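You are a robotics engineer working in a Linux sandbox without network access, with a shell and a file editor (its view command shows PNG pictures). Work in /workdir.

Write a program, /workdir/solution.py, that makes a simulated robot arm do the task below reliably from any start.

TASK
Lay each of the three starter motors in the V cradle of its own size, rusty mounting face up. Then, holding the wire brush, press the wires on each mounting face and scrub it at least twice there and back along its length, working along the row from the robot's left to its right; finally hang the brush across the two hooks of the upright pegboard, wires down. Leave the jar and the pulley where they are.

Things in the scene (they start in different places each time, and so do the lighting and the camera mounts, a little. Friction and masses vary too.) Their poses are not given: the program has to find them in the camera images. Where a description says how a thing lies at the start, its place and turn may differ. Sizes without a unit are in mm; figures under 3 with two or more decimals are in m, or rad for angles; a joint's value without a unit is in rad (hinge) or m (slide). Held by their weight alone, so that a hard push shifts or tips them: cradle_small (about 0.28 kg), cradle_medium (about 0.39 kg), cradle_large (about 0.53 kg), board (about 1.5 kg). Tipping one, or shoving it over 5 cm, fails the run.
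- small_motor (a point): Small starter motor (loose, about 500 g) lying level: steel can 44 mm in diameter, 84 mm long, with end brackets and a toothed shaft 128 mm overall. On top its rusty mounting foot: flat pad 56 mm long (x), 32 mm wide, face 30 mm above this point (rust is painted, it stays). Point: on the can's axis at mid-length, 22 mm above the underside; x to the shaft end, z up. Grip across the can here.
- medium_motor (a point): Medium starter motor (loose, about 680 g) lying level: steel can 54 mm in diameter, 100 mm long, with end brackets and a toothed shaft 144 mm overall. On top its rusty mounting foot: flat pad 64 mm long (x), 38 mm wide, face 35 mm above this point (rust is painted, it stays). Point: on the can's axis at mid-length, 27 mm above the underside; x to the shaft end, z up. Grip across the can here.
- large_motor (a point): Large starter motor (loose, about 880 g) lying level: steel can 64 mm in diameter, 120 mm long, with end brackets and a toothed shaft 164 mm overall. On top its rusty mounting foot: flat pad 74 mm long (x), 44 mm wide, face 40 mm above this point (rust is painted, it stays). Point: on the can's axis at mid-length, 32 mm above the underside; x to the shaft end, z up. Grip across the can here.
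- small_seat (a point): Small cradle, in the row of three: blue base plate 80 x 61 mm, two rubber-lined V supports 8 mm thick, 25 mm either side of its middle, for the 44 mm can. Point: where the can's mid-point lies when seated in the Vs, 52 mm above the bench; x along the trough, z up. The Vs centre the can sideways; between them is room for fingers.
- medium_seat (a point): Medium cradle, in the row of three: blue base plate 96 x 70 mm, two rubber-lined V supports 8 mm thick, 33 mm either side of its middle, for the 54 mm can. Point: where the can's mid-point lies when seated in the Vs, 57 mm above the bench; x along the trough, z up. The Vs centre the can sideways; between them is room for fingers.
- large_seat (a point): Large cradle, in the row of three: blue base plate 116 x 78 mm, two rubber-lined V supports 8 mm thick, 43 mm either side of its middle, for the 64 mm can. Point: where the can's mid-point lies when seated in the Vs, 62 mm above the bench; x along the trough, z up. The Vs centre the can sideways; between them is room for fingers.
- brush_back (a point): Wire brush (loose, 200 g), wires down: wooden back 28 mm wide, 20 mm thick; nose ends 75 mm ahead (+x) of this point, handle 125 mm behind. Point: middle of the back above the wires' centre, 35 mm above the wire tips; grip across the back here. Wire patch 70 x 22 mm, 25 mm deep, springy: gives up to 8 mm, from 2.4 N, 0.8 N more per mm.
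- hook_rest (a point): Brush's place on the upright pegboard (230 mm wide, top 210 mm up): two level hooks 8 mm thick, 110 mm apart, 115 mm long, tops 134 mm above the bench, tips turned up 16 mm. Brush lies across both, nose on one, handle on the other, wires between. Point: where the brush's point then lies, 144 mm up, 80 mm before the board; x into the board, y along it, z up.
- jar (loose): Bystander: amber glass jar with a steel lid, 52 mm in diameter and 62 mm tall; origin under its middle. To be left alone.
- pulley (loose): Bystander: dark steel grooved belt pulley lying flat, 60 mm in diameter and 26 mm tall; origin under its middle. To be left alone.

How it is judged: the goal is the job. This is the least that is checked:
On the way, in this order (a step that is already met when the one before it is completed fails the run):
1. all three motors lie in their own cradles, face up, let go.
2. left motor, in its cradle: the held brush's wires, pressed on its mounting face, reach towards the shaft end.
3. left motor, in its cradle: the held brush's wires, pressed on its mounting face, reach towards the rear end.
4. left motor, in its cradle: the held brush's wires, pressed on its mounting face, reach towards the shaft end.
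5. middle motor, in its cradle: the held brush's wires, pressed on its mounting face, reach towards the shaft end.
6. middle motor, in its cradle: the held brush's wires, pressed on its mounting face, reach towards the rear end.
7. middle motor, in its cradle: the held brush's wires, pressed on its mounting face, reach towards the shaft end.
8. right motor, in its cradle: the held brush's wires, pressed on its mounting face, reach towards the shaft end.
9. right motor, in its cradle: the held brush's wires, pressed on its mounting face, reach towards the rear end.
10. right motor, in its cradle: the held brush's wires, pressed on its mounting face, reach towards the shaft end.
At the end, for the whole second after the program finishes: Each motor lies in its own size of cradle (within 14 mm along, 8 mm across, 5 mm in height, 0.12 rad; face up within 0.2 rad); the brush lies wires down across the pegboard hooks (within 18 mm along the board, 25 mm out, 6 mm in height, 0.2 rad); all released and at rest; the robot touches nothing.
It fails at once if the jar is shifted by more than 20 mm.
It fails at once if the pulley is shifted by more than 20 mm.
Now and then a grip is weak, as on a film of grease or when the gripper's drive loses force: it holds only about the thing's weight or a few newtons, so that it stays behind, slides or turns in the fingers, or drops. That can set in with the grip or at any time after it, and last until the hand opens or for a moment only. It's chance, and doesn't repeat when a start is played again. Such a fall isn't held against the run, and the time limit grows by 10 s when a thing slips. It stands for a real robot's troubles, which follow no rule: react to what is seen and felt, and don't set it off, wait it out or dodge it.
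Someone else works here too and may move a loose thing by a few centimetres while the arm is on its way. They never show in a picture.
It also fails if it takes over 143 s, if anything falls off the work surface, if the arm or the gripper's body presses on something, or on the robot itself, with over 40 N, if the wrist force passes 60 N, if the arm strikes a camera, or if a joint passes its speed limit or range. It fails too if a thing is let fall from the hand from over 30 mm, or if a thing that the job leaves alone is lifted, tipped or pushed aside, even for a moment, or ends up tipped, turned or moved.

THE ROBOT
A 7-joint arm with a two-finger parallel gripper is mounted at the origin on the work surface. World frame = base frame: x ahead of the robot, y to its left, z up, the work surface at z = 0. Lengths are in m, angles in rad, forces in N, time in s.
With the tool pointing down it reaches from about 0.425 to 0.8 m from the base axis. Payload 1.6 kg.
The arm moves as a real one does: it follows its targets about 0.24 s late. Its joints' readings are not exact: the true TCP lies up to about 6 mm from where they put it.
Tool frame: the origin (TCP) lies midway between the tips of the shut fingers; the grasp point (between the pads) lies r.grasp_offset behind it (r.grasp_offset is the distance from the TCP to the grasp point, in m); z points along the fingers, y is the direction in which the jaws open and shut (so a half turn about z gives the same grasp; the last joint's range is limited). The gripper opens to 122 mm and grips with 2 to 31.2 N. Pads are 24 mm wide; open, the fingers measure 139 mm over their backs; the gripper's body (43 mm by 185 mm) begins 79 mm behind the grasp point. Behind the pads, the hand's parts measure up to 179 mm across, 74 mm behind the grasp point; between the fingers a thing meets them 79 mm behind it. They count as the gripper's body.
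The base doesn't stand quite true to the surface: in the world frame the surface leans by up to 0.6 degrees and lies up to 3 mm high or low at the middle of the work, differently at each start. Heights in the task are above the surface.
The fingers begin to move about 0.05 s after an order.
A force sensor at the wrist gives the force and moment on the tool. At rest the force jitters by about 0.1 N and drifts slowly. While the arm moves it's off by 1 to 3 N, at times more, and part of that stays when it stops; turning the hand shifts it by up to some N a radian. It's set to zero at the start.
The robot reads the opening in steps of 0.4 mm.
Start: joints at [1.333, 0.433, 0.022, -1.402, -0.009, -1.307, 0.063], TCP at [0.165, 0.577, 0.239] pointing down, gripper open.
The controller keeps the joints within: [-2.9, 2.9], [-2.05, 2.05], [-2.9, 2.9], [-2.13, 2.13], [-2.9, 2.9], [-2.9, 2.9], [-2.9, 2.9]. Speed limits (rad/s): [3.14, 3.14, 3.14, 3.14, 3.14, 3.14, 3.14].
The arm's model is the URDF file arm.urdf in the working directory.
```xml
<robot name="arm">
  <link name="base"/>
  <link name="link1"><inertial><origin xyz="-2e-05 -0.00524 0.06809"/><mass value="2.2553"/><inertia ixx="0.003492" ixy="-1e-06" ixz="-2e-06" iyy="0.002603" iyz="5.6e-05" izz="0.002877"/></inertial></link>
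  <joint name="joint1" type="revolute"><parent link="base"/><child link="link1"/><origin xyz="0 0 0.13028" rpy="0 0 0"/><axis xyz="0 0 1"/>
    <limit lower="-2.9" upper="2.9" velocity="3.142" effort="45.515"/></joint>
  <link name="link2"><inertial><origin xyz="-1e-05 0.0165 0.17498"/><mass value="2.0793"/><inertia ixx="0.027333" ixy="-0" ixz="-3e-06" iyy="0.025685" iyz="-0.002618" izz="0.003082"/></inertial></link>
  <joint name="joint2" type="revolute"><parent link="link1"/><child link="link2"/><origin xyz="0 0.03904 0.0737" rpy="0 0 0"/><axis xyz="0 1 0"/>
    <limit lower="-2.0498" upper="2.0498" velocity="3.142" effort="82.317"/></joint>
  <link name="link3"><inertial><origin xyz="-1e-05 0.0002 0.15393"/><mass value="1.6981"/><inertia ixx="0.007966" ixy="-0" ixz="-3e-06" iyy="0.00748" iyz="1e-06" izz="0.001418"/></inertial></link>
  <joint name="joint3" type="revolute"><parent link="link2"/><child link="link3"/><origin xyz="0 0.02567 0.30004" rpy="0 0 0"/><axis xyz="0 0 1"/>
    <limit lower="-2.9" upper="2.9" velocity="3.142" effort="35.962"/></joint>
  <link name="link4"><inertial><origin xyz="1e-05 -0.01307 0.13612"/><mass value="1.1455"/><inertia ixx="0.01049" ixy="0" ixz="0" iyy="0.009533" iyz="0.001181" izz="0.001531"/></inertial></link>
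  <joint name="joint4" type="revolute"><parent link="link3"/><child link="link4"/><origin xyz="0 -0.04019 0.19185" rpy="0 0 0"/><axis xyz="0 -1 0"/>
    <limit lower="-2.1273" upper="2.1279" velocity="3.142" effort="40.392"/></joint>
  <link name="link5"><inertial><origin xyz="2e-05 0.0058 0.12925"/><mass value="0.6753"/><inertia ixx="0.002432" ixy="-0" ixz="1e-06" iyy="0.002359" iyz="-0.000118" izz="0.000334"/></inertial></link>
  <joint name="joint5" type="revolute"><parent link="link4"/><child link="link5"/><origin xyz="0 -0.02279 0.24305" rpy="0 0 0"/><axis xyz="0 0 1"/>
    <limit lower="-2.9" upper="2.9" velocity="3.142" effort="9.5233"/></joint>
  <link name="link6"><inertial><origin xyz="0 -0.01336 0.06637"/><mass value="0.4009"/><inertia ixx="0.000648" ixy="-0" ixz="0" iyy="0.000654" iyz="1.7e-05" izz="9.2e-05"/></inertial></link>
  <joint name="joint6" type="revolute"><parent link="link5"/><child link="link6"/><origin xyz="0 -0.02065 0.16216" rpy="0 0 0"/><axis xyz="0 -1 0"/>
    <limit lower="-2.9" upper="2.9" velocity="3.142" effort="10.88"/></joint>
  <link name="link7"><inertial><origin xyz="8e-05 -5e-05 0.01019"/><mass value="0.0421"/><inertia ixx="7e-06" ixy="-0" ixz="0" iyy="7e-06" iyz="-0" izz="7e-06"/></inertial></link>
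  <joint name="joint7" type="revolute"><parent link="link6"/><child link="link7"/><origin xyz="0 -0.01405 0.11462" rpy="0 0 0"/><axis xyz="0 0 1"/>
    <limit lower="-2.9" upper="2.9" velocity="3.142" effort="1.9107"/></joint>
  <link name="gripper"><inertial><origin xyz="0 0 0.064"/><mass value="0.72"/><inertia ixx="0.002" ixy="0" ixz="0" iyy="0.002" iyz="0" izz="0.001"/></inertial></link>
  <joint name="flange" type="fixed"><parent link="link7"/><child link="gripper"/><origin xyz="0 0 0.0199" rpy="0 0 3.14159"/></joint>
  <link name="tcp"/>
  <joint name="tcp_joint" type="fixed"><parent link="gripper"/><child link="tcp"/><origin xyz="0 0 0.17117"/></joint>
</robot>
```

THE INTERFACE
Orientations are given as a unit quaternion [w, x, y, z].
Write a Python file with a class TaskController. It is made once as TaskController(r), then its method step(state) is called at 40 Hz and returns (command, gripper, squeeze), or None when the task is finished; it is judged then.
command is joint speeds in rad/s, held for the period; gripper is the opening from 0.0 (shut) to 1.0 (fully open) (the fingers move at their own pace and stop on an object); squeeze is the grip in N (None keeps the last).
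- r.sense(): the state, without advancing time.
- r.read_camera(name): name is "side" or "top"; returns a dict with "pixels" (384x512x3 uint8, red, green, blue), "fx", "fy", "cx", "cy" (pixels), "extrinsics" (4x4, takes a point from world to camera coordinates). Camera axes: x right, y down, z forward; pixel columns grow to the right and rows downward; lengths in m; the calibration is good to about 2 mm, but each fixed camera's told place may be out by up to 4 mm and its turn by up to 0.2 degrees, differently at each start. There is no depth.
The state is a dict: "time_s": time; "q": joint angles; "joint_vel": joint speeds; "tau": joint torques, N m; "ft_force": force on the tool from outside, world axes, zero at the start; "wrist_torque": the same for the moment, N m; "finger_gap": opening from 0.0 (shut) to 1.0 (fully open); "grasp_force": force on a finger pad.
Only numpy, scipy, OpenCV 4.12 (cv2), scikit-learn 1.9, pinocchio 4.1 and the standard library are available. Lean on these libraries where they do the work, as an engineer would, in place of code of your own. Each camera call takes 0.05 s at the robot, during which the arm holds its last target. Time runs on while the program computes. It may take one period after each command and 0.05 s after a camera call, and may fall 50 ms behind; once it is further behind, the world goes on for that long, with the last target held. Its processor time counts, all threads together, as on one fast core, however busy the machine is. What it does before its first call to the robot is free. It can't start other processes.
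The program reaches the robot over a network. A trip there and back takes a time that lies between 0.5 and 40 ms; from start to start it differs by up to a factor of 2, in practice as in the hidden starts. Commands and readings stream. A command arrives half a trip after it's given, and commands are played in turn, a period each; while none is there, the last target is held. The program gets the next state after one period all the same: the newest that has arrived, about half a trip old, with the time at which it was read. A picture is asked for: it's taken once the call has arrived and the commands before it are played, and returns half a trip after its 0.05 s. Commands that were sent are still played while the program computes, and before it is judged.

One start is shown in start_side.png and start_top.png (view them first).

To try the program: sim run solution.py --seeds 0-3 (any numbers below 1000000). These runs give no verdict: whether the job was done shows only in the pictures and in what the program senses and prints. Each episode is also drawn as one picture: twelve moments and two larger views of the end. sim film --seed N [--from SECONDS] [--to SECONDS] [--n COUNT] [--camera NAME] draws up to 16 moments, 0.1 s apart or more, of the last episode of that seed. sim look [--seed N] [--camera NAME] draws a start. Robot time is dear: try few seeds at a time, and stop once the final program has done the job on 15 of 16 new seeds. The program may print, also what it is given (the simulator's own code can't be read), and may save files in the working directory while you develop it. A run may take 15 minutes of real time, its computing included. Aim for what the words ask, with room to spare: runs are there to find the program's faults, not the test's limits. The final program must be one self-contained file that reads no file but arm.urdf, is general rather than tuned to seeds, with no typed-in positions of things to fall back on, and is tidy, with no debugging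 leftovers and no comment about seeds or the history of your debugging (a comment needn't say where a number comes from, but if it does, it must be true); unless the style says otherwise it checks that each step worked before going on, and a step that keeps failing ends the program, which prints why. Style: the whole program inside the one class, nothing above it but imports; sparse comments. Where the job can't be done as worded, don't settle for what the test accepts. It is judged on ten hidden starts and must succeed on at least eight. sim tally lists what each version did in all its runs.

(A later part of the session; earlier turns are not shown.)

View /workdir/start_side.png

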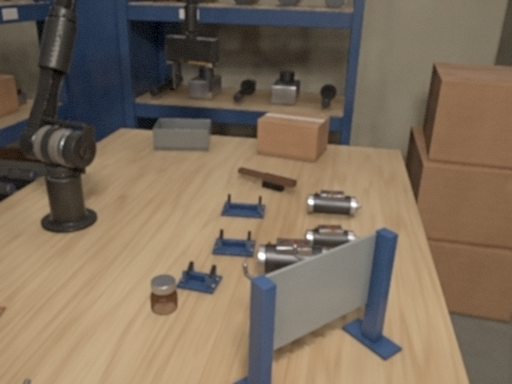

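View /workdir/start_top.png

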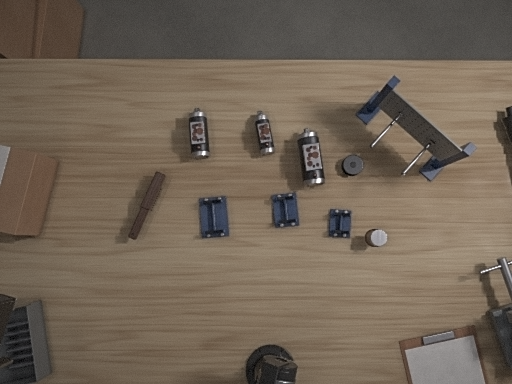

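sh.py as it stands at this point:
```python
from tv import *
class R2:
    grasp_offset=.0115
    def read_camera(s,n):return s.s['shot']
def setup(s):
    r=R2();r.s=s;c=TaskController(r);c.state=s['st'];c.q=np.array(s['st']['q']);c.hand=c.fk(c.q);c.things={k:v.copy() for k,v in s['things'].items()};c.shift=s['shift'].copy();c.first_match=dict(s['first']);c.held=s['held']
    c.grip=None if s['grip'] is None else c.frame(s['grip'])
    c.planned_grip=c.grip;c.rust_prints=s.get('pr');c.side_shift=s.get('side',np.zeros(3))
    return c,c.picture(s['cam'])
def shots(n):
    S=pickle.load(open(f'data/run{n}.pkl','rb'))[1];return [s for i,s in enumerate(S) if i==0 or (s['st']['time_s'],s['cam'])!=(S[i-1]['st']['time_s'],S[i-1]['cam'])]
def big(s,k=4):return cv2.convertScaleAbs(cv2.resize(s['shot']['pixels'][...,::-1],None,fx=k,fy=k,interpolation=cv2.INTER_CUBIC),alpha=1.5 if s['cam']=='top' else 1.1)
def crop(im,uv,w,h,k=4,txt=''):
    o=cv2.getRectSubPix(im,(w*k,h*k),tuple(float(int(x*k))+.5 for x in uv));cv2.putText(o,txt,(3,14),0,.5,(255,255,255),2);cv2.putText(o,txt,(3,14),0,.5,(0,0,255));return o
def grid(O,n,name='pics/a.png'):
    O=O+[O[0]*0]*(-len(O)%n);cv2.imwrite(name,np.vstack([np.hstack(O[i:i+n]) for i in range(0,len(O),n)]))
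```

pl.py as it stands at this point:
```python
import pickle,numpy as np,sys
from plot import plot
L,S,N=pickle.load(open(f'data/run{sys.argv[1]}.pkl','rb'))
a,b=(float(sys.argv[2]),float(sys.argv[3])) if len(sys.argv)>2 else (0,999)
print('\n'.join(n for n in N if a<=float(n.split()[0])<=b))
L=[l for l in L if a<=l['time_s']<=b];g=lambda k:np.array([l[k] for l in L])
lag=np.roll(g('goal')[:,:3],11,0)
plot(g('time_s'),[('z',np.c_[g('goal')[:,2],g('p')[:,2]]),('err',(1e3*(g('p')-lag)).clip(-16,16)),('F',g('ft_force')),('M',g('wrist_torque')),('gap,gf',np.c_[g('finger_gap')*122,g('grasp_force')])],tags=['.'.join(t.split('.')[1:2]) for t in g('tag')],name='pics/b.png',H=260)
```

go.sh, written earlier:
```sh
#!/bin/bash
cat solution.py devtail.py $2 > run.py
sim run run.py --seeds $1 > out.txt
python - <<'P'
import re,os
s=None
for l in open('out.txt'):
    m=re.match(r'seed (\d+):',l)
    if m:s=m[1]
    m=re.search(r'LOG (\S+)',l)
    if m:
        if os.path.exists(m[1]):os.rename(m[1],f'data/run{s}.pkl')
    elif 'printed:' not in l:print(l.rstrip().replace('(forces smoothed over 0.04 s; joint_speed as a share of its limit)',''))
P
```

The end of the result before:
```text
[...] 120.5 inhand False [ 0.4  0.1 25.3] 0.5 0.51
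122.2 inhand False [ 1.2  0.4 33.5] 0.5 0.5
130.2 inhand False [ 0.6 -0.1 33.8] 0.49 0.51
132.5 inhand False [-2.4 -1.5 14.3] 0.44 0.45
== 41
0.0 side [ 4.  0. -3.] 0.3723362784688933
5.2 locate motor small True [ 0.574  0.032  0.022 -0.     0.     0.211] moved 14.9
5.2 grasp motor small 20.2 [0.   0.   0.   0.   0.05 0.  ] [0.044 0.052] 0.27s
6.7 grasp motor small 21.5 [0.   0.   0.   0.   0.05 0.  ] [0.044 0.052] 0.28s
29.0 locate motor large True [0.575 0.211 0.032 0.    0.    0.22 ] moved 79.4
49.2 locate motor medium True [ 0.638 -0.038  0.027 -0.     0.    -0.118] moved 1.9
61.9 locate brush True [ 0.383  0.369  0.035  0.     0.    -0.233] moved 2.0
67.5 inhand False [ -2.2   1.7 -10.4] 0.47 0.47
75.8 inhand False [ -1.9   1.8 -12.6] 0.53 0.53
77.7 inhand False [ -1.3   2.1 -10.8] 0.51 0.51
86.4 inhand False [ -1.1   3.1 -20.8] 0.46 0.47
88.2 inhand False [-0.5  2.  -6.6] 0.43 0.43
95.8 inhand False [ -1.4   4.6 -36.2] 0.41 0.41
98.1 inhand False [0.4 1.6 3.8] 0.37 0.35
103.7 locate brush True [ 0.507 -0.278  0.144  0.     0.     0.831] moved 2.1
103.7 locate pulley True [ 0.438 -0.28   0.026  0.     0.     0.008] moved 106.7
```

```bash
cd /workdir; cat > t11.py <<'E'
from sh import *
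for n in sys.argv[1:]:
    L,S,N=pickle.load(open(f'data/run{n}.pkl','rb'));o=[];i0=None
    for i in range(1,len(L)):
        if L[i]['held'] and not L[i-1]['held']:i0=i
        if L[i-1]['held'] and not L[i]['held']:
            g=np.array([l['grasp_force'] for l in L[i0:i]]);o.append('%s %.0f-%.0f gap %.1f defl %.1f gf %.0f/%.0f'%(L[i-1]['held'][-6:],L[i0]['time_s'],L[i]['time_s'],L[i0]['finger_gap']*122,1e3*(L[i0]['p']-L[i0-28]['p'])[1],g[0],np.percentile(g,3)))
        if 'close_on' in L[i-1]['tag'] and 'release' in L[i]['tag']:o.append('REJECT %.0f gap %.1f gf %s'%(L[i]['time_s'],L[i]['finger_gap']*122,[round(l['grasp_force']) for l in L[i-16:i:3]]))
    print(n,*o,sep=' | ')
E
python t11.py F16 F19 F35 F41; python pl.py F35 20 86 >/dev/null; cat > t12.py <<'E'
from sh import *
O=[]
for a in sys.argv[1:]:
    n,t=a.split(':');s=[s for s in shots(n) if s['cam']=='top' and s['st']['time_s']>=float(t)][0];c,v=setup(s);im=big(s,3)
    print(a,s['st']['time_s'],c.survey(v),[c.misplacement('motor '+z)[[0,1,2,3]] for z in c.MOTORS])
    for k,p in c.things.items():draw(c,v,im,k,p,3)
    cs,_=cv2.findContours((v['sharp'][...,4]<.5).astype('u1'),0,1);cv2.drawContours(im,[x*3+1 for x in cs],-1,(255,255,0))
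    O.append(crop(im,(270,170),210,180,3,a))
grid(O,3)
E
python t12.py F35:3 F35:54 F35:65 F41:6.5 F19:53 F19:40
```

View /workdir/pics/a.png

View /workdir/pics/b.png

```text
F16 | medium 12-17 gap 53.8 defl 0.1 gf 31/31 |  small 23-28 gap 43.5 defl 1.3 gf 31/31 | REJECT 35 gap 63.7 gf [0, 31, 31, 26, 17, 17] |  large 41-46 gap 63.7 defl 0.3 gf 31/31 | brush 54-98 gap 27.8 defl 0.8 gf 31/31
F19 | medium 11-16 gap 53.8 defl 2.2 gf 31/31 |  large 23-29 gap 63.7 defl 0.7 gf 31/31 |  small 35-38 gap 43.5 defl -1.2 gf 31/31 |  small 47-51 gap 43.5 defl -1.7 gf 31/31 |  small 59-63 gap 43.5 defl -2.3 gf 31/31 | brush 70-116 gap 27.8 defl 0.3 gf 31/31
F35 |  small 17-22 gap 43.5 defl -2.8 gf 31/31 |  large 28-33 gap 63.7 defl -0.4 gf 31/31 | medium 41-41 gap 53.8 defl -0.7 gf 31/31 | medium 48-54 gap 53.8 defl -1.3 gf 31/31 |  large 59-63 gap 63.7 defl 0.8 gf 31/31 | REJECT 72 gap 63.7 gf [0, 31, 31, 31, 19, 18] |  large 78-82 gap 63.7 defl -1.0 gf 31/31 | brush 89-135 gap 27.8 defl -0.2 gf 31/23
F41 |  small 12-17 gap 43.5 defl 1.9 gf 31/31 |  large 24-26 gap 63.7 defl -0.6 gf 31/0 |  large 35-40 gap 63.7 defl 0.0 gf 31/31 | medium 47-47 gap 53.8 defl -1.1 gf 31/31 | medium 53-58 gap 53.8 defl -0.5 gf 31/31 | brush 65-101 gap 27.8 defl -0.0 gf 31/31
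F35:3 5.7333 ['motor small'] [array([ 0.27 ,  0.186, -0.03 ,  0.   ]), array([ 0.18, -0.28, -0.03,  0.  ]), array([ 0.145,  0.234, -0.03 ,  0.   ])]
F35:54 55.7083 [] [array([0.  , 0.  , 0.  , 0.05]), array([-0.   ,  0.   ,  0.   ,  0.032]), array([ 0.02 , -0.   ,  0.   ,  0.031])]
F35:65 65.6417 [] [array([0.   , 0.   , 0.   , 0.051]), array([-0.   ,  0.   ,  0.   ,  0.031]), array([-0.03 ,  0.   ,  0.   , -0.004])]
F41:6.5 6.7333 [] [array([ 0.148,  0.163, -0.03 ,  0.   ]), array([ 0.239, -0.227, -0.03 ,  0.   ]), array([ 0.217,  0.25 , -0.03 ,  0.   ])]
F19:53 53.2083 [] [array([-0.001, -0.   ,  0.   ,  0.213]), array([0.   , 0.   , 0.   , 0.089]), array([-0.001, -0.   ,  0.   ,  0.017])]
F19:40 40.2667 [] [array([ 0.049, -0.054, -0.03 ,  0.   ]), array([-0.  , -0.  ,  0.  ,  0.09]), array([-0.001, -0.   ,  0.   ,  0.019])]
```

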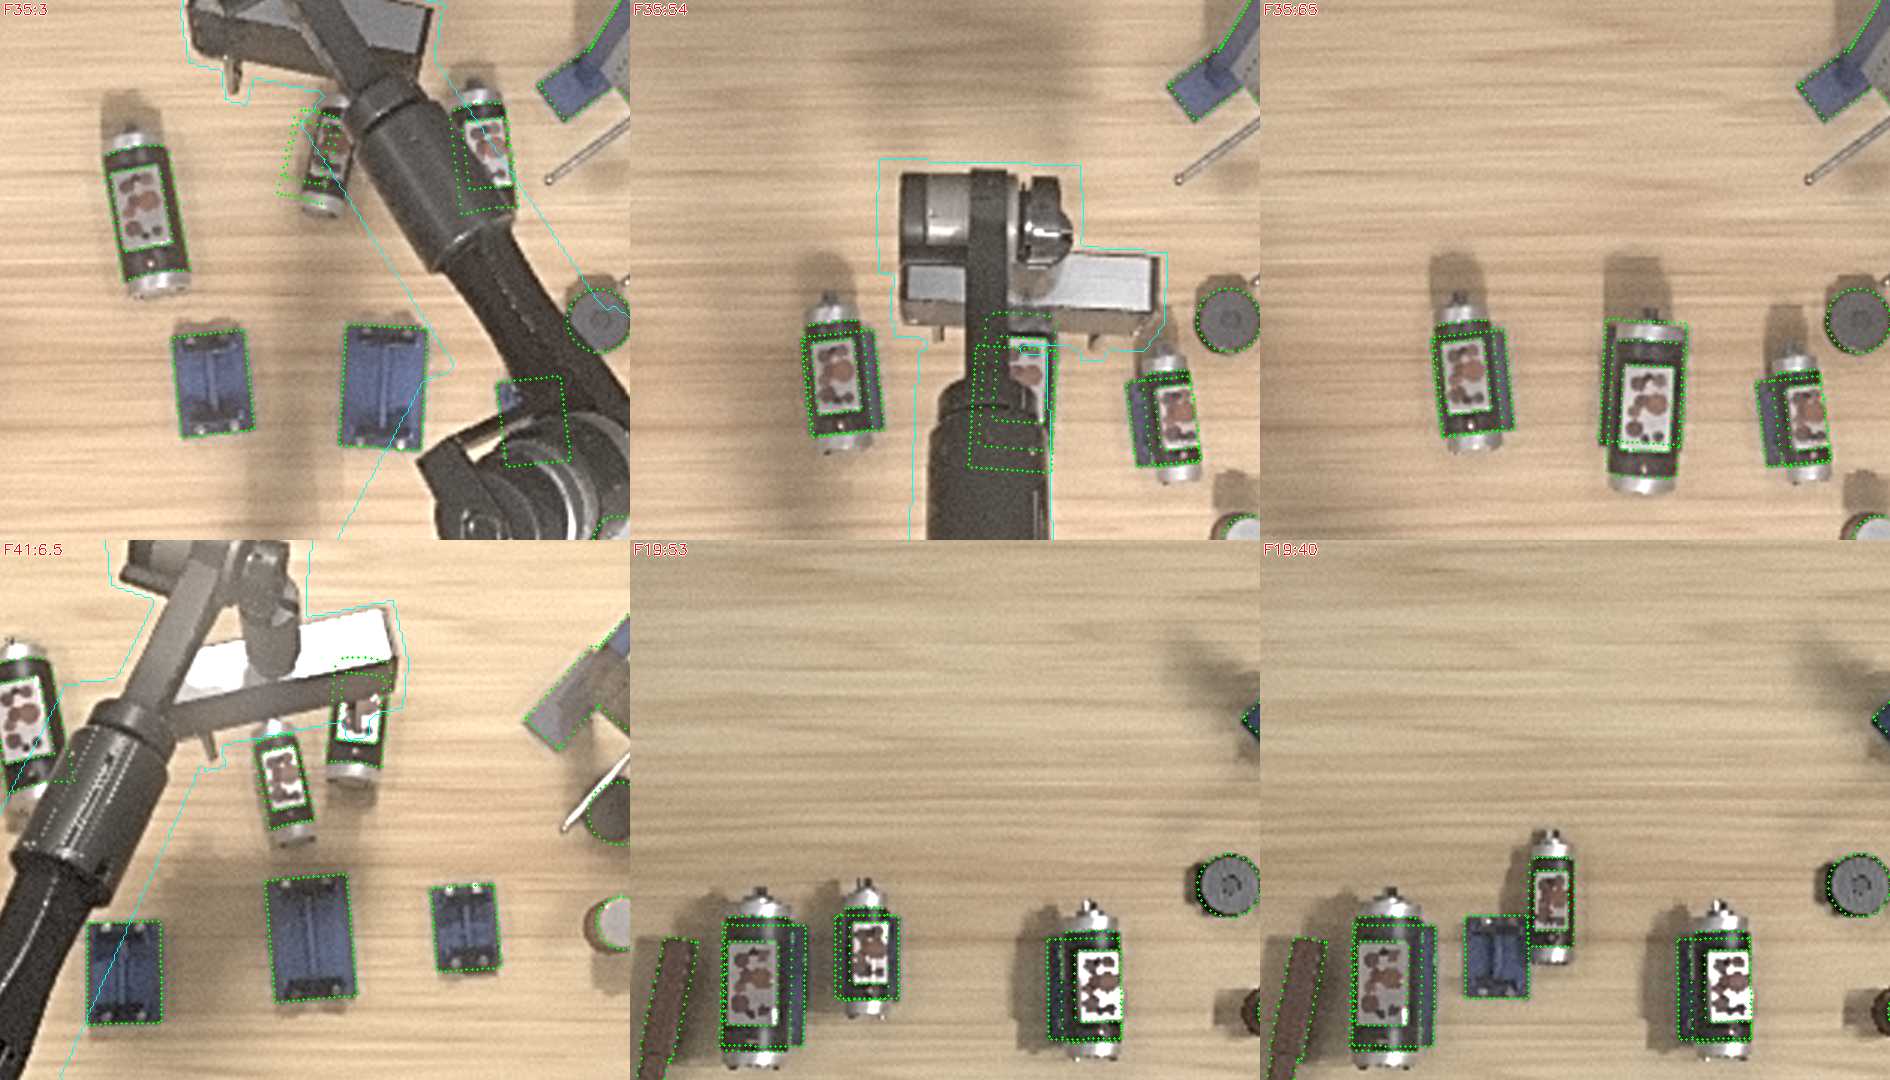

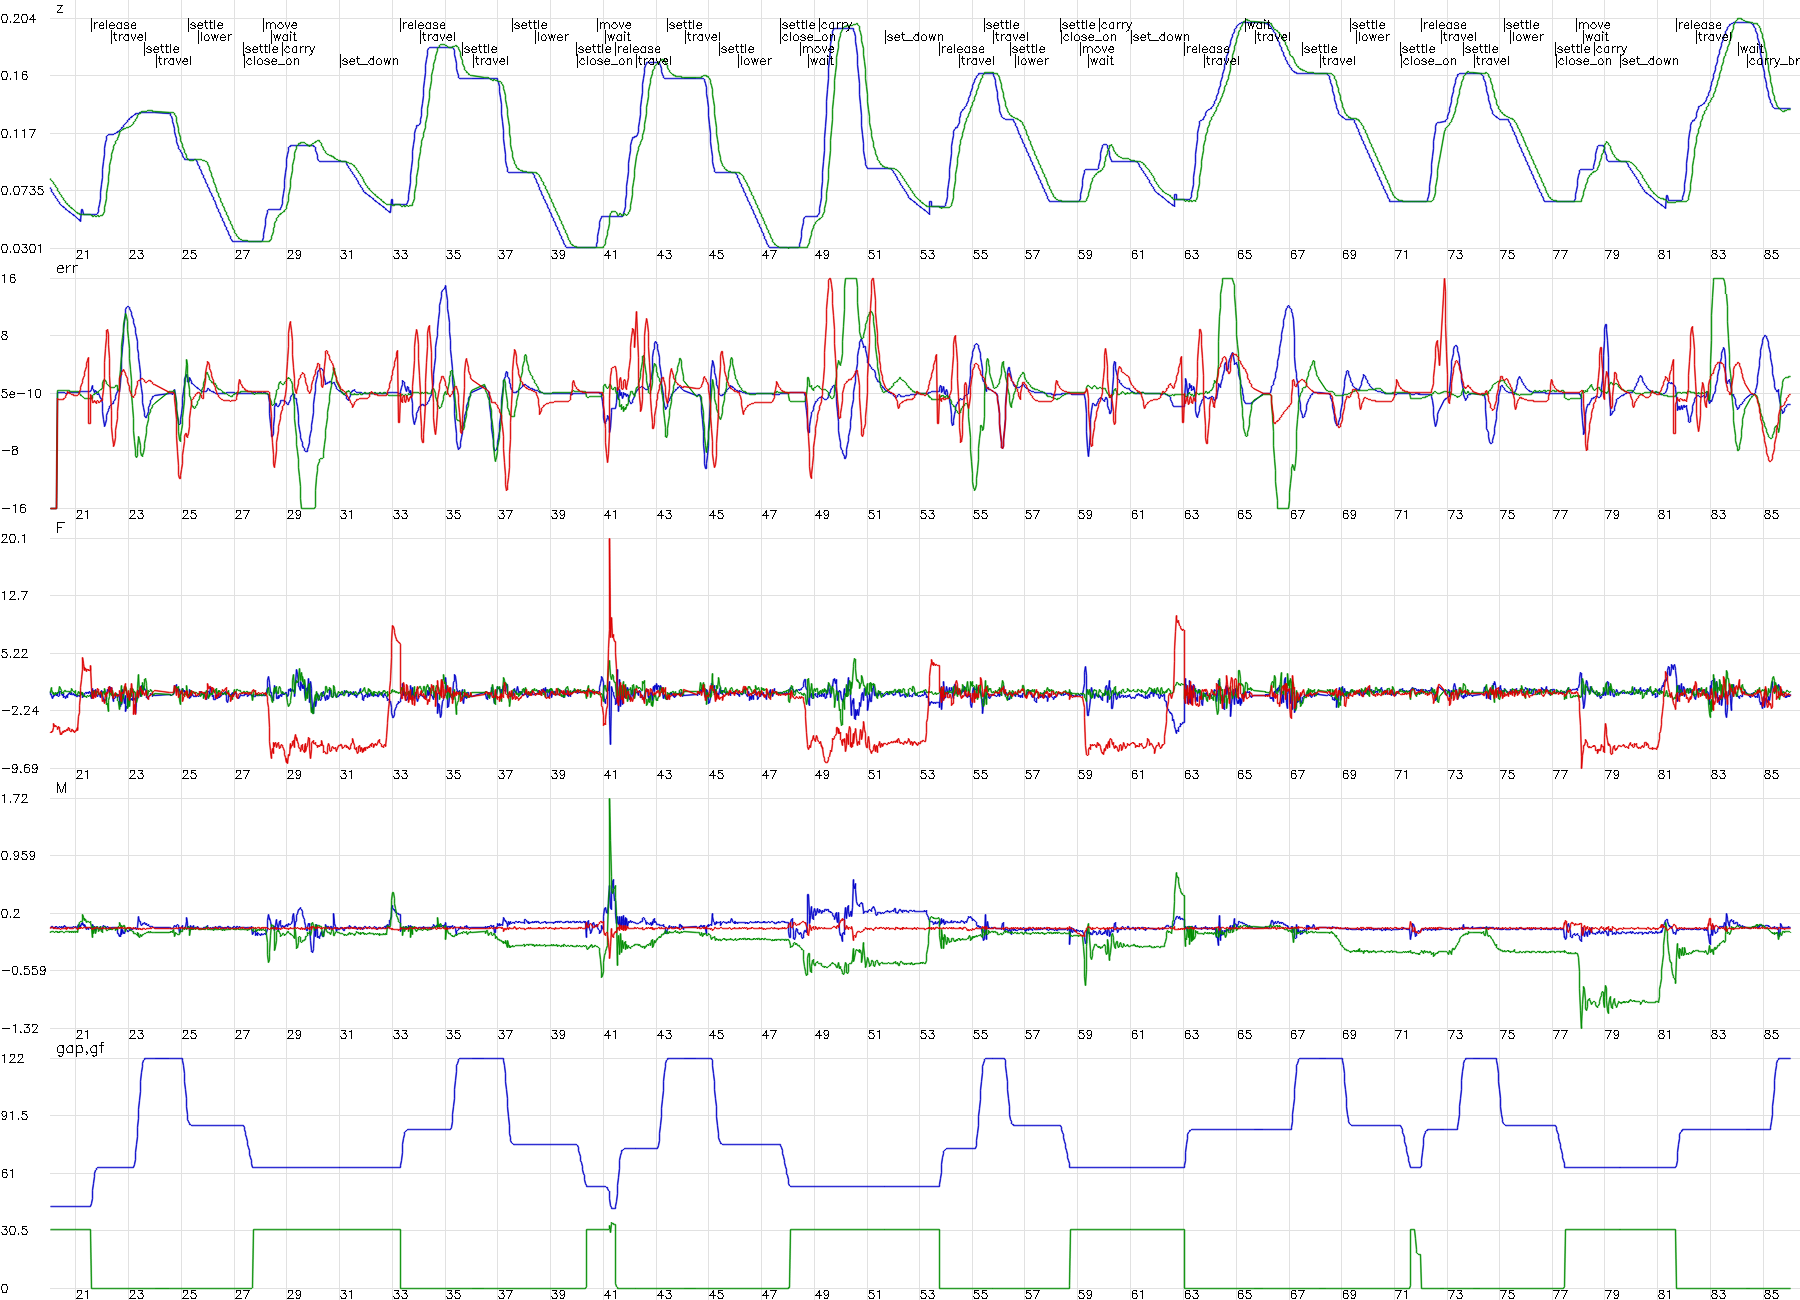

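```bash
cd /workdir && cat -n solution.py | sed -n 1,520p
```

```bash
cd /workdir && cat -n solution.py | sed -n 520,1000p; cat devtail.py go.sh ed.py inj0.py; cat t12.py
```

```text
     1	import itertools
     2	from collections import deque
     3	
     4	import cv2
     5	import numpy as np
     6	import pinocchio as pin
     7	from scipy.optimize import minimize
     8	
     9	
    10	class TaskController:
    11	    """Seats three starter motors, scrubs their mounting faces and hangs up the brush.
    12	
    13	    Poses are [x, y, z, roll, pitch, yaw] as the top camera sees them, z above the bench.
    14	    Arm poses add joint 3 (the elbow's swing) and are in the frame of the joint readings.
    15	    """
    16	
    17	    DT = 0.025
    18	    OPENING = 0.122
    19	    SQUEEZE = 31.2
    20	    JOINT_LIMITS = np.array([2.85, 2.0, 2.85, 2.10, 2.85, 2.85, 2.85])
    21	    UP = np.eye(7)[2]
    22	    STAND_BACK = np.array([0.38, 0.43, 0.20, 0, 0, 0.3, 0])
    23	    MOTORS = {
    24	        "small": dict(radius=0.022, can=0.084, pad=(0.056, 0.032), plate=(0.080, 0.061), seat=0.052, weight=4.9),
    25	        "medium": dict(radius=0.027, can=0.100, pad=(0.064, 0.038), plate=(0.096, 0.070), seat=0.057, weight=6.7),
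    26	        "large": dict(radius=0.032, can=0.120, pad=(0.074, 0.044), plate=(0.116, 0.078), seat=0.062, weight=8.6),
    27	    }
    28	    BYSTANDERS = dict(pulley=(0.030, 0.026), jar=(0.024, 0.062))  # radius and height of the top
    29	    FOOT = 0.008
    30	    BODY_TOP = 0.160
    31	    WIRE_TIPS = 0.035
    32	    HOOK_REST = 0.144
    33	    BRUSH_WIDTH = 0.028
    34	    BRUSH_WEIGHT = 2.0
    35	    SCRUB_FORCE = 5.5
    36	    # Shapes are lists of boxes: (centre, half size).
    37	    BODY = [((0, 0, 0.1195), (0.0215, 0.0925, 0.0405))]
    38	    BRUSH = [((0.0195, 0, 0), (0.0555, 0.014, 0.010)), ((-0.0805, 0, 0), (0.0445, 0.011, 0.008))]
    39	    WIRES = [((0, 0, -0.0225), (0.035, 0.011, 0.0125))]
    40	    STAND = [((0.098, y, z), half) for y in (-0.125, 0.125)
    41	             for z, half in ((-0.0365, (0.012, 0.012, 0.1075)), (-0.141, (0.050, 0.022, 0.003)))]
    42	    PANEL = [((0.083, 0, 0), (0.003, 0.115, 0.066))]
    43	    HOOKS = [((0.02, y, -0.006), (0.06, 0.004, 0.012)) for y in (-0.055, 0.055)]
    44	    LINKS = [[((0, 0, 0), (0.08, 0.10, 0.14))], [((0, 0.02, 0.15), (0.05, 0.06, 0.20))],
    45	             [((0, 0, 0.10), (0.055, 0.09, 0.15))], [((0, -0.02, 0.13), (0.028, 0.03, 0.145))],
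    46	             [((0, 0, 0.08), (0.012, 0.014, 0.08)), ((0, 0.005, 0.162), (0.02, 0.056, 0.02))],
    47	             [((0, -0.014, 0.065), (0.015, 0.015, 0.07))]]
    48	    LEAST_MATCH = dict(board=0.2, cradle=0.16, motor=0.25, brush=0.25, jar=0.2, pulley=0.2, hand=0.18)
    49	
    50	    def __init__(self, r):
    51	        cv2.setNumThreads(1)
    52	        self.r = r
    53	        self.model = pin.buildModelFromUrdf("arm.urdf")
    54	        tcp = self.model.frames[self.model.getFrameId("tcp")]
    55	        # The hand frame sits at the grasp point with z up the fingers and y across the jaws.
    56	        place = tcp.placement * pin.SE3(np.diag([1.0, -1, -1]), np.array([0, 0, -r.grasp_offset]))
    57	        self.hand_id = self.model.addFrame(pin.Frame("hand", tcp.parentJoint, place, pin.FrameType.OP_FRAME))
    58	        self.data = self.model.createData()
    59	        self.things, self.first_match, self.rust_prints = {}, {}, {}
    60	        self.shift = np.zeros(3)  # joint readings' frame minus camera frame
    61	        self.side_shift = np.zeros(3)  # side camera's frame minus top camera's
    62	        self.sightings = []
    63	        self.forces = deque(maxlen=10)
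    64	        self.tare = 0.0
    65	        self.jaws, self.squeeze = self.OPENING, self.SQUEEZE
    66	        self.held = self.grip = self.planned_grip = self.grip_width = self.full_width = None
    67	        self.state = self.hand = self.q = self.goal = None
    68	        self.synced = self.bench_known = False
    69	        self.job = self.work()
    70	
    71	    def step(self, state):
    72	        self.state = state
    73	        self.hand = self.fk(np.array(state["q"]))
    74	        self.forces.append(state["ft_force"][2])
    75	        if self.q is None:
    76	            self.q = np.array(state["q"])
    77	            self.goal = np.r_[self.pose_of(self.hand), self.q[2]]
    78	        try:
    79	            return next(self.job), self.jaws / self.OPENING, self.squeeze
    80	        except StopIteration:
    81	            print("Done: motors seated and scrubbed, brush on its hooks.")
    82	        except RuntimeError as reason:
    83	            print(f"Giving up: {reason}.")
    84	        return None
    85	
    86	    # ---- The job
    87	
    88	    def work(self):
    89	        view = self.picture("top", 2)
    90	        sized = [f"{kind} {size}" for kind in ("motor", "cradle") for size in reversed(self.MOTORS)]
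    91	        for name in ["board", *sized, "brush", *self.BYSTANDERS]:
    92	            if not self.locate(view, name) and name not in self.BYSTANDERS:
    93	                raise RuntimeError(f"cannot find the {name}")
    94	        self.rust_prints = {name: self.rust(view, name, self.things[name] * (1, 1, 1, 0, 0, 1))
    95	                            for name in sized if name.startswith("motor")}
    96	        self.align_side_camera()
    97	        yield from self.seat_motors()
    98	        for size in sorted(self.MOTORS, key=lambda s: -self.things[f"cradle {s}"][1]):
    99	            yield from self.insist(f"scrub the {size} motor", self.scrub, size)
   100	        yield from self.insist("hang up the brush", self.hang_brush)
   101	        yield from self.seat_motors()
   102	
   103	    def insist(self, what, action, *args):
   104	        for _ in range(5):
   105	            trouble = yield from action(*args)
   106	            if not trouble:
   107	                return
   108	            print(f"Trying to {what}: {trouble}.")
   109	        raise RuntimeError(f"cannot {what}")
   110	
   111	    def seat_motors(self):
   112	        tries = dict.fromkeys(self.MOTORS, 0)
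   113	        while todo := self.unseated():
   114	            hemmed_in = [size for size in todo if self.plan_grasp(f"motor {size}")[0] > 40]
   115	            size, *_ = min(itertools.permutations(todo),
   116	                           key=lambda order: (order[0] in hemmed_in, not 0 < tries[order[0]] < 4, self.overflights(order)))
   117	            tries[size] += 1
   118	            if tries[size] > 6:
   119	                raise RuntimeError(f"cannot seat the {size} motor")
   120	            trouble = (yield from self.pick(f"motor {size}")) or (yield from self.seat(size))
   121	            if trouble:
   122	                print(f"Trying to seat the {size} motor: {trouble}.")
   123	            elif not self.unseated() or size in self.unseated():
   124	                yield from self.stand_back()
   125	
   126	    def overflights(self, order):
   127	        """How often a motor would be carried over another one."""
   128	        places, count = {size: self.things[f"motor {size}"][:2] for size in self.MOTORS}, 0
   129	        for size in order:
   130	            path = np.linspace(places.pop(size), self.things[f"cradle {size}"][:2], 20)
   131	            count += sum((abs(path - place) < (0.15, 0.07)).all(1).any() for place in places.values())
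   132	            places[size] = path[-1]
   133	        return count
   134	
   135	    def unseated(self):
   136	        limits = (0.009, 0.006, 0.004, 0.125, 0.1, 0.09)
   137	        return [size for size in sorted(self.MOTORS, key=lambda s: -self.things[f"motor {s}"][1])
   138	                if any(abs(self.misplacement(f"motor {size}")) > limits)]
   139	
   140	    def destination(self, name):
   141	        if name == "brush":
   142	            return self.frame(self.things["board"]) * self.frame([0, 0, 0, 0, 0, np.pi / 2])
   143	        return self.frame(self.things[name.replace("motor", "cradle")])
   144	
   145	    def misplacement(self, name):
   146	        error = self.pose_of(self.destination(name).actInv(self.frame(self.things[name])))
   147	        return np.r_[error[:5], self.half_turn(error[5])]
   148	
   149	    def stand_back(self):
   150	        yield from self.travel(self.STAND_BACK)
   151	        yield from self.wait(0.35)
   152	        missing = self.survey(self.picture("top", 2))
   153	        if missing:
   154	            raise RuntimeError(f"lost sight of the {missing[0]}")
   155	
   156	    def pick(self, name):
   157	        # Hover just beyond the thing with the elbow swung aside: the camera then sees both it and the hand.
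   158	        x, y, z, _, _, yaw = self.things[name]
   159	        elbow = self.elbow_for(name)
   160	        hover = np.array([x + 0.035, y, z + 0.1, 0, 0.12, self.half_turn(yaw), elbow])
   161	        hover[2] = max(hover[2], self.clear_height(hover, hover, self.OPENING))
   162	        yield from self.travel(hover, self.OPENING)
   163	        yield from self.settle()
   164	        view = self.picture("top")
   165	        self.find_hand(view)
   166	        if name in self.survey(view, name):
   167	            yield from self.stand_back()
   168	            return "it is not where it was"
   169	        if np.hypot(*(self.things[name][:2] - (x, y))) > 0.012:
   170	            return "it has moved"
   171	
   172	        _, grip, width, opening = self.plan_grasp(name)
   173	        if grip is None:
   174	            return "there is no room to grip it"
   175	        grasp = self.aim(self.frame(self.things[name]) * grip, elbow)
   176	        entry = grasp + (0.03 + width / 2) * self.way_out(grasp)
   177	        yield from self.travel(entry, opening)
   178	        yield from self.settle()
   179	        if (yield from self.lower(grasp[2] + (0 if self.bench_known else 0.008), 0.045, 5, way=self.way_out(grasp))):
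   180	            yield from self.move(entry + 0.01 * self.UP)
   181	            yield from self.stand_back()
   182	            return "a finger met something"
   183	        if not self.bench_known:
   184	            yield from self.touch_bench()
   185	            grasp = self.aim(self.frame(self.things[name]) * grip, elbow)
   186	            yield from self.move(grasp)
   187	        yield from self.settle()
   188	        yield from self.close_on(name, grip, width)
   189	        if abs(self.grip_width - width) > 0.005 or not self.gripping():
   190	            yield from self.release()
   191	            return "the grip is wrong or weak"
   192	        yield from self.move(grasp + 0.024 * self.UP, until=self.slipping)
   193	        yield from self.wait(0.4)
   194	        if self.slipping() or not self.bearing():
   195	            if self.bearing():
   196	                yield from self.lower(grasp[2], 0.03, 0, self.tare)
   197	            yield from self.release()
   198	            return "it slipped on lifting"
   199	
   200	    def touch_bench(self):
   201	        if not (yield from self.lower(-0.004, 0.02, 3, way=self.way_out(self.goal))):
   202	            raise RuntimeError("the fingers do not meet the bench")
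   203	        self.shift[2] = self.corners(self.hand, self.hand_shape(self.jaws))[:, 2].min()
   204	        self.bench_known = True
   205	        self.update_shift()
   206	
   207	    def seat(self, size):
   208	        name, radius = f"motor {size}", self.MOTORS[size]["radius"]
   209	        hand = self.placing(name, self.grip)
   210	        yield from self.carry(hand, 0.03)
   211	        if self.jaws_gave() and self.bearing():
   212	            # The fingers have caught it by the mounting foot, so it hangs lower.
   213	            self.grip, self.grip_width = self.grip * self.frame([0, 0, radius + 0.002, 0, 0, 0]), self.gap()
   214	            hand = self.placing(name, self.grip)
   215	            yield from self.carry(hand, 0.03)
   216	        if self.jaws_gave():
   217	            yield from self.release()
   218	            yield from self.stand_back()
   219	            return "it fell out of the hand"
   220	        touched = yield from self.set_down(hand)
   221	        self.things[name] = self.pose_of(hand * self.grip.inverse())
   222	        yield from self.release()
   223	        if not touched:
   224	            yield from self.stand_back()
   225	            return "it did not meet the cradle"
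   226	
   227	    def on_face(self, size):
   228	        """The brush's frame when its wires just touch the middle of a mounting face."""
   229	        motor = self.things[f"motor {size}"]
   230	        x, y, z = self.frame(motor).act(np.array([0, 0, self.MOTORS[size]["radius"] + self.FOOT]))
   231	        return self.frame([x, y, z + self.WIRE_TIPS, 0, 0, motor[5]])
   232	
   233	    def scrub(self, size):
   234	        face = self.on_face(size)
   235	        if not (yield from self.carry_brush(face, 0.02)):
   236	            return "the brush fell out of the hand"
   237	        if self.brush_slipped():
   238	            yield from self.regrip_brush(face)
   239	            return "the brush slipped on the way"
   240	        middle, free = self.aim(self.hand_for(face)), self.force()
   241	        yield from self.move(middle + 0.01 * self.UP)
   242	        pressed = yield from self.lower(middle[2] - 0.016, 0.014, 3.5, free)
   243	        done = pressed and (yield from self.stroke(middle, face.rotation, self.MOTORS[size]["pad"][0] / 2, free))
   244	        yield from self.move(np.r_[middle[:2], self.goal[2:]])
   245	        yield from self.wait(0.4)
   246	        if self.brush_slipped() or not done:
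   247	            yield from self.regrip_brush(face)
   248	            return "the brush gave way in the fingers"
   249	        yield from self.move(self.goal + 0.02 * self.UP)
   250	
   251	    def stroke(self, middle, axes, reach, free):
   252	        """Strokes from end to end of the face, holding the force and the line."""
   253	        offset = np.array([0, 0, self.goal[2] - middle[2] - 0.002])
   254	        lowest, highest, ends = offset[2] - 0.0045, offset[2] + 0.0015, 0
   255	        for side in (1, -1) * 5:
   256	            start, farthest = offset[0], 0
   257	            end = side * (reach + 0.004)
   258	            count = round((0.45 + 8 * abs(end - start)) / self.DT)
   259	            for i in range(count):
   260	                error = axes.T @ (self.hand.translation - middle[:3])
   261	                force = self.force(6) - free
   262	                offset[0] = start + (end - start) * (1 - np.cos(np.pi * (i + 1) / count)) / 2
   263	                offset[1] = np.clip(offset[1] - 1.5 * error[1] * self.DT, -0.012, 0.012)
   264	                offset[2] = min(offset[2] + 0.0012 * (force - self.SCRUB_FORCE) * self.DT, highest)
   265	                if offset[2] < lowest or not self.gripping():
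   266	                    return False
   267	                if force > 3:
   268	                    farthest = max(farthest, -side * error[0])
   269	                yield self.servo(middle + np.r_[axes @ offset, 0, 0, 0, 0])
   270	            # The arm lags, so each stroke confirms the end reached by the one before.
   271	            ends = ends + 1 if farthest > 0.7 * reach else 0
   272	            if ends == 5:
   273	                return True
   274	        return False
   275	
   276	    def carry(self, hand, height):
   277	        yield from self.travel(self.aim(hand) + height * self.UP, until=self.jaws_gave)
   278	        yield from self.settle()
   279	        self.find_hand(self.picture("top"))
   280	
   281	    def carry_brush(self, frame, height):
   282	        if not self.held:
   283	            yield from self.insist("pick up the brush", self.pick, "brush")
   284	        yield from self.carry(self.hand_for(frame), height)
   285	        if self.empty():
   286	            yield from self.release()
   287	            yield from self.stand_back()
   288	        return self.held
   289	
   290	    def hand_for(self, frame, grip=None):
   291	        """The hand's frame that puts a held thing at a frame, end for end if the wrist needs that."""
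   292	        grip = self.grip if grip is None else grip
   293	        return frame * grip if grip.rotation[0, 0] > 0 else frame * self.frame([0, 0, 0, 0, 0, np.pi]) * grip
   294	
   295	    def set_down(self, hand):
   296	        """Lowers the held thing until its weight is borne; returns whether it met anything."""
   297	        place, weight = self.aim(hand), self.weight(self.held)
   298	        free = min(self.force(), self.tare - 0.6 * weight)
   299	        above = place + (self.goal[2] - place[2]) * self.UP
   300	        sizeable = any(abs(above - self.goal) > (0.004, 0.004, 1, 0.03, 0.03, 0.03, 1))
   301	        yield from self.move(above)
   302	        if sizeable:
   303	            yield from self.settle()
   304	        touched = yield from self.lower(place[2] - 0.014, 0.016, weight + 0.5, free, brisk_above=place[2] + 0.008)
   305	        if touched and self.goal[2] > place[2] + 0.011 and not self.jaws_gave():
   306	            # It hangs askew: a light grip lets it turn level on the way down.
   307	            self.squeeze = 0.5 * weight + 1.5
   308	            yield from self.lower(place[2], 0.016, weight + 10, free)
   309	        return touched
   310	
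   311	    def regrip_brush(self, face):
   312	        """Stands the brush on a mounting face and takes a fresh grip."""
   313	        yield from self.set_down(self.hand_for(face))
   314	        self.brush_slipped()
   315	        along = face.actInv(self.as_seen(self.hand) * self.grip.inverse()).translation[0]
   316	        self.jaws, self.squeeze = self.BRUSH_WIDTH + 0.016, self.SQUEEZE
   317	        yield from self.wait(0.3)
   318	        yield from self.move(self.aim(self.hand_for(face * self.frame([along, 0, 0, 0, 0, 0]), self.planned_grip)))
   319	        yield from self.settle()
   320	        yield from self.close_on("brush", self.planned_grip, self.BRUSH_WIDTH)
   321	
   322	    def hang_brush(self):
   323	        rest = self.destination("brush")
   324	        # Leaning away from the board keeps the gripper's body clear of its top edge.
   325	        leaning = rest * self.frame([0, 0.004, 0, -0.06, 0, 0])
   326	        if not (yield from self.carry_brush(leaning, 0.05)):
   327	            return "the brush fell out of the hand"
   328	        self.brush_slipped()
   329	        yield from self.set_down(self.hand_for(leaning))
   330	        self.things["brush"] = self.pose_of(rest)
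   331	        yield from self.release()
   332	        yield from self.stand_back()
   333	        if any(abs(self.misplacement("brush")) > (0.012, 0.018, 0.005, 0.15, 0.15, 0.14)):
   334	            return "it does not lie squarely on the hooks"
   335	
   336	    # ---- Gripper and touch
   337	
   338	    def force(self, count=10):
   339	        return np.mean(list(self.forces)[-count:])
   340	
   341	    def gap(self):
   342	        return self.state["finger_gap"] * self.OPENING
   343	
   344	    def weight(self, name):
   345	        return self.BRUSH_WEIGHT if name == "brush" else self.MOTORS[name.split()[1]]["weight"]
   346	
   347	    def empty(self):
   348	        return self.gap() < 0.012
   349	
   350	    def gripping(self):
   351	        return self.state["grasp_force"] > 0.88 * self.SQUEEZE and not self.empty()
   352	
   353	    def bearing(self):
   354	        return self.tare - self.force(6) > 0.4 * self.weight(self.held) and not self.empty()
   355	
   356	    def jaws_gave(self):
   357	        return self.gap() < self.grip_width - 0.005
   358	
   359	    def slipping(self):
   360	        return not self.gripping() or self.gap() < self.grip_width - 0.002
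   361	
   362	    def close_on(self, name, grip, width):
   363	        self.tare = self.force(6)
   364	        while self.jaws > width - 0.008:
   365	            self.jaws -= 0.07 * self.DT
   366	            yield np.zeros(7)
   367	        self.jaws = 0.0
   368	        yield from self.wait(0.3)
   369	        self.held, self.grip, self.planned_grip = name, grip, grip
   370	        self.grip_width, self.full_width = self.gap(), width
   371	
   372	    def release(self):
   373	        self.jaws = min(self.full_width + 0.02, self.OPENING)
   374	        self.held, self.squeeze = None, self.SQUEEZE
   375	        yield from self.wait(0.15 + (self.jaws - self.gap()) / 0.18)
   376	        yield from self.move(self.goal + 0.06 * self.way_out(self.goal))
   377	
   378	    def lower(self, height, speed, threshold, base=None, way=UP, brisk_above=1.0):
   379	        """Descends to a height; returns True, with the push eased off, if something is met first."""
   380	        base, linger = self.force() if base is None else base, 12
   381	        while linger:
   382	            drop = speed * self.DT * (2 if self.goal[2] > brisk_above else 1)
   383	            if self.force(3) - base > threshold:
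   384	                touch = self.hand.translation[2]
   385	                for back in (10 * drop,) * 3 + (0,):
   386	                    yield self.servo(self.goal + (touch + back - self.goal[2]) * way / way[2])
   387	                yield from self.wait(0.2)
   388	                return True
   389	            linger -= self.goal[2] < height + 1e-6
   390	            yield self.servo(self.goal - np.clip(self.goal[2] - height, 0, drop * way[2]) * way / way[2])
   391	        return False
   392	
   393	    def way_out(self, pose):
   394	        """The most nearly upward direction that does not move the jaws sideways."""
   395	        across = self.frame(pose).rotation[:, 1]
   396	        way = self.UP[:3] - across[2] * across
   397	        return np.r_[way / np.linalg.norm(way), 0, 0, 0, 0]
   398	
   399	    # ---- Planning
   400	
   401	    def shape(self, name):
   402	        kind, _, size = name.partition(" ")
   403	        if kind in self.BYSTANDERS:
   404	            # They look alike from above, so each is given room enough for either.
   405	            return [((0, 0, 0.031 - self.BYSTANDERS[kind][1]), (0.03, 0.03, 0.031))]
   406	        if not size:
   407	            return self.BRUSH + self.WIRES if kind == "brush" else self.STAND + self.PANEL + self.HOOKS
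   408	        spec = self.MOTORS[size]
   409	        radius, seat, half = spec["radius"], spec["seat"], spec["can"] / 2
   410	        length, width = np.array(spec["pad" if kind == "motor" else "plate"]) / 2
   411	        if kind == "motor":
   412	            return [((0, 0, 0), (half + 0.016, radius, radius)), ((0, 0, 0), (half + 0.03, 0.008, 0.008)),
   413	                    ((0, 0, radius), (length, width, self.FOOT))]
   414	        return [((0, 0, 0.003 - seat), (length, width, 0.003))] + [
   415	            ((side * (half - 0.017), y, top / 2 - seat), (0.004, 0.007, top / 2)) for side in (-1, 1)
   416	            for y, top in ((-radius - 0.002, seat - 0.006), (0, 0.024), (radius + 0.002, seat - 0.006))]
   417	
   418	    def hand_shape(self, opening):
   419	        return [((0, 0, 0.116), (0.0215, 0.0925, 0.042))] + [
   420	            ((0, side * (opening / 2 + 0.0043), 0.031), (0.012, 0.0043, 0.031 + self.r.grasp_offset)) for side in (-1, 1)]
   421	
   422	    @staticmethod
   423	    def corners(frame, boxes, spacing=1.0):
   424	        points = []
   425	        for centre, half in boxes:
   426	            ticks = [np.linspace(-1, 1, int(2 * h / spacing) + 2) for h in half]
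   427	            grid = np.stack(np.meshgrid(*ticks), -1).reshape(-1, 3)
   428	            points.append(centre + grid[abs(grid).max(1) == 1] * half)
   429	        return np.vstack(points) @ frame.rotation.T + frame.translation
   430	
   431	    def distances(self, points, name):
   432	        frame = self.frame(self.things[name])
   433	        local = frame.rotation.T @ (points - frame.translation).T
   434	        beyond = [np.maximum(abs(local - np.c_[centre].T) - np.c_[half].T, 0) for centre, half in self.shape(name)]
   435	        return np.sqrt(np.min([(b * b).sum(0) for b in beyond], axis=0))
   436	
   437	    def crowding(self, hand, opening, elbow, ignore):
   438	        """Penalty for a hand pose that is out of reach, or close to other things on the way down to it."""
   439	        if not self.reachable(self.aim(hand, elbow)):
   440	            return 1000.0
   441	        body, *fingers = self.hand_shape(opening)
   442	        cost = 0.0
   443	        for boxes, wanted in (([body], 0.018), (fingers, 0.011)):
   444	            points = self.corners(hand, boxes, 0.015)
   445	            cost += (max(0, 0.005 - points[:, 2].min()) / 0.001) ** 2
   446	            points = np.vstack([points, points + 0.05 * self.way_out(self.pose_of(hand))[:3], points + (0, 0, 0.04)])
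   447	            for name in self.things.keys() - ignore:
   448	                if np.linalg.norm(self.things[name][:3] - hand.translation) < 0.35:
   449	                    room = self.distances(points, name).min()
   450	                    cost += 25 * max(0, 1 - room / wanted) ** 2 + 25 * (room < 0.001)
   451	        return cost
   452	
   453	    def placing(self, name, grip):
   454	        """The hand's frame that seats a motor as nearly face up as there is room for."""
   455	        seat, ignore = self.destination(name), {name, name.replace("motor", "cradle")}
   456	        upright = self.hand_for(seat, grip)
   457	        across = seat.rotation.T @ upright.rotation[:, 1]
   458	        tilt = np.arctan2(across[2], across[1])
   459	        if abs(tilt) < 0.3:
   460	            return upright
   461	        for lean in np.arange(9, 0, -1) * 0.1 * np.sign(tilt):
   462	            hand = seat * self.frame([0, 0, 0, lean - tilt, 0, 0]) * seat.actInv(upright)
   463	            if self.crowding(hand, self.grip_width + 0.02, 0, ignore) < 12:
   464	                break
   465	        return hand
   466	
   467	    def elbow_for(self, name):
   468	        x, y = self.things[name][:2]
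   469	        return np.copysign(np.interp(np.hypot(x, y), (0.47, 0.60), (0, 1.1)), 0.02 - y)
   470	
   471	    def plan_grasp(self, name):
   472	        """Returns a cost, the hand's frame in the thing's frame, the width to be gripped and the opening."""
   473	        thing = self.frame(self.things[name])
   474	        turn = np.pi if thing.rotation[0, 0] < -0.1 else 0.0
   475	        if name == "brush":
   476	            holds = [(cost, [-0.008, 0, z, 0, 0, 0], self.BRUSH_WIDTH) for cost, z in ((0, 0.002), (3, 0.007))]
   477	            stops = [self.on_face(s) * self.frame([-0.046, 0, -0.012, 0, 0, 0]) for s in self.MOTORS]
   478	        else:
   479	            stops = [self.destination(name) * self.frame([-0.006, 0, -0.012, 0, 0, 0])]
   480	            width = 2 * self.MOTORS[name.split()[1]]["radius"]
   481	            holds = [(10 * abs(tilt), [0, 0, 0, tilt, 0, 0], width) for tilt in (0, -0.1, 0.1, -0.2, 0.2)]
   482	            if abs(self.things[name][3]) > 0.6:
   483	                holds.append((10, [0, 0, self.FOOT / 2, -np.copysign(np.pi / 2, self.things[name][3]), 0, 0],
   484	                              width + self.FOOT))
   485	        options = [(cost + 4 * abs(pitch - 0.05) + 25 * (1 - room / 0.011) ** 2, hold, pitch, width, width + 2 * room)
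   486	                   for cost, hold, width in holds
   487	                   for pitch in (-0.3, -0.15, -0.05, 0.05, 0.15, 0.3, 0.45, 0.6) for room in (0.011, 0.007, 0.004)]
   488	        best = (80.0, None, None, None)
   489	        for cost, hold, pitch, width, opening in sorted(options):
   490	            if cost >= best[0]:
   491	                break
   492	            grip = self.frame(hold) * self.frame([0, 0, 0, 0, pitch, turn])
   493	            cost += self.crowding(thing * grip, opening, self.elbow_for(name), {name})
   494	            if cost < best[0] and abs(hold[3]) < 1:
   495	                cost += 45 * (not all(self.reachable(self.aim(self.hand_for(stop, grip))) for stop in stops))
   496	            if cost < best[0]:
   497	                best = (cost, grip, width, opening)
   498	        return best
   499	
   500	    def travel(self, target, opening=None, until=None):
   501	        """Goes to a pose over the top of whatever lies between."""
   502	        height = self.clear_height(self.goal, target, opening or self.gap())
   503	        start, end = (pose + max(0, height - pose[2]) * self.UP for pose in (self.goal, target))
   504	        yield from self.move(start, end, target, until=until, opening=opening)
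   505	
   506	    def clear_height(self, start, end, opening):
   507	        points = self.corners(pin.SE3.Identity(), self.hand_shape(opening), 0.03)
   508	        if self.held:
   509	            points = np.vstack([points, self.corners(self.grip.inverse(), self.shape(self.held), 0.03)])
   510	        count = 2 + int(np.linalg.norm((end - start)[:2]) / 0.025 + abs(end - start)[3:6].max() / 0.2)
   511	        frames = map(self.frame, np.linspace(start, end, count) * (1 - self.UP))
   512	        swept = np.vstack([points @ f.rotation.T + f.translation for f in frames])
   513	        height = 0.0
   514	        for name in self.things.keys() - {self.held}:
   515	            frame = self.frame(self.things[name] * (1, 1, 0, 0, 0, 1))
   516	            x, y, z = frame.rotation.T @ (swept - frame.translation).T
   517	            for box in self.shape(name):
   518	                corners = self.corners(frame.actInv(self.frame(self.things[name])), [box])
   519	                low, high = corners.min(0) - 0.016, corners.max(0) + 0.016
   520	                over = (x > low[0]) & (x < high[0]) & (y > low[1]) & (y < high[1])
```

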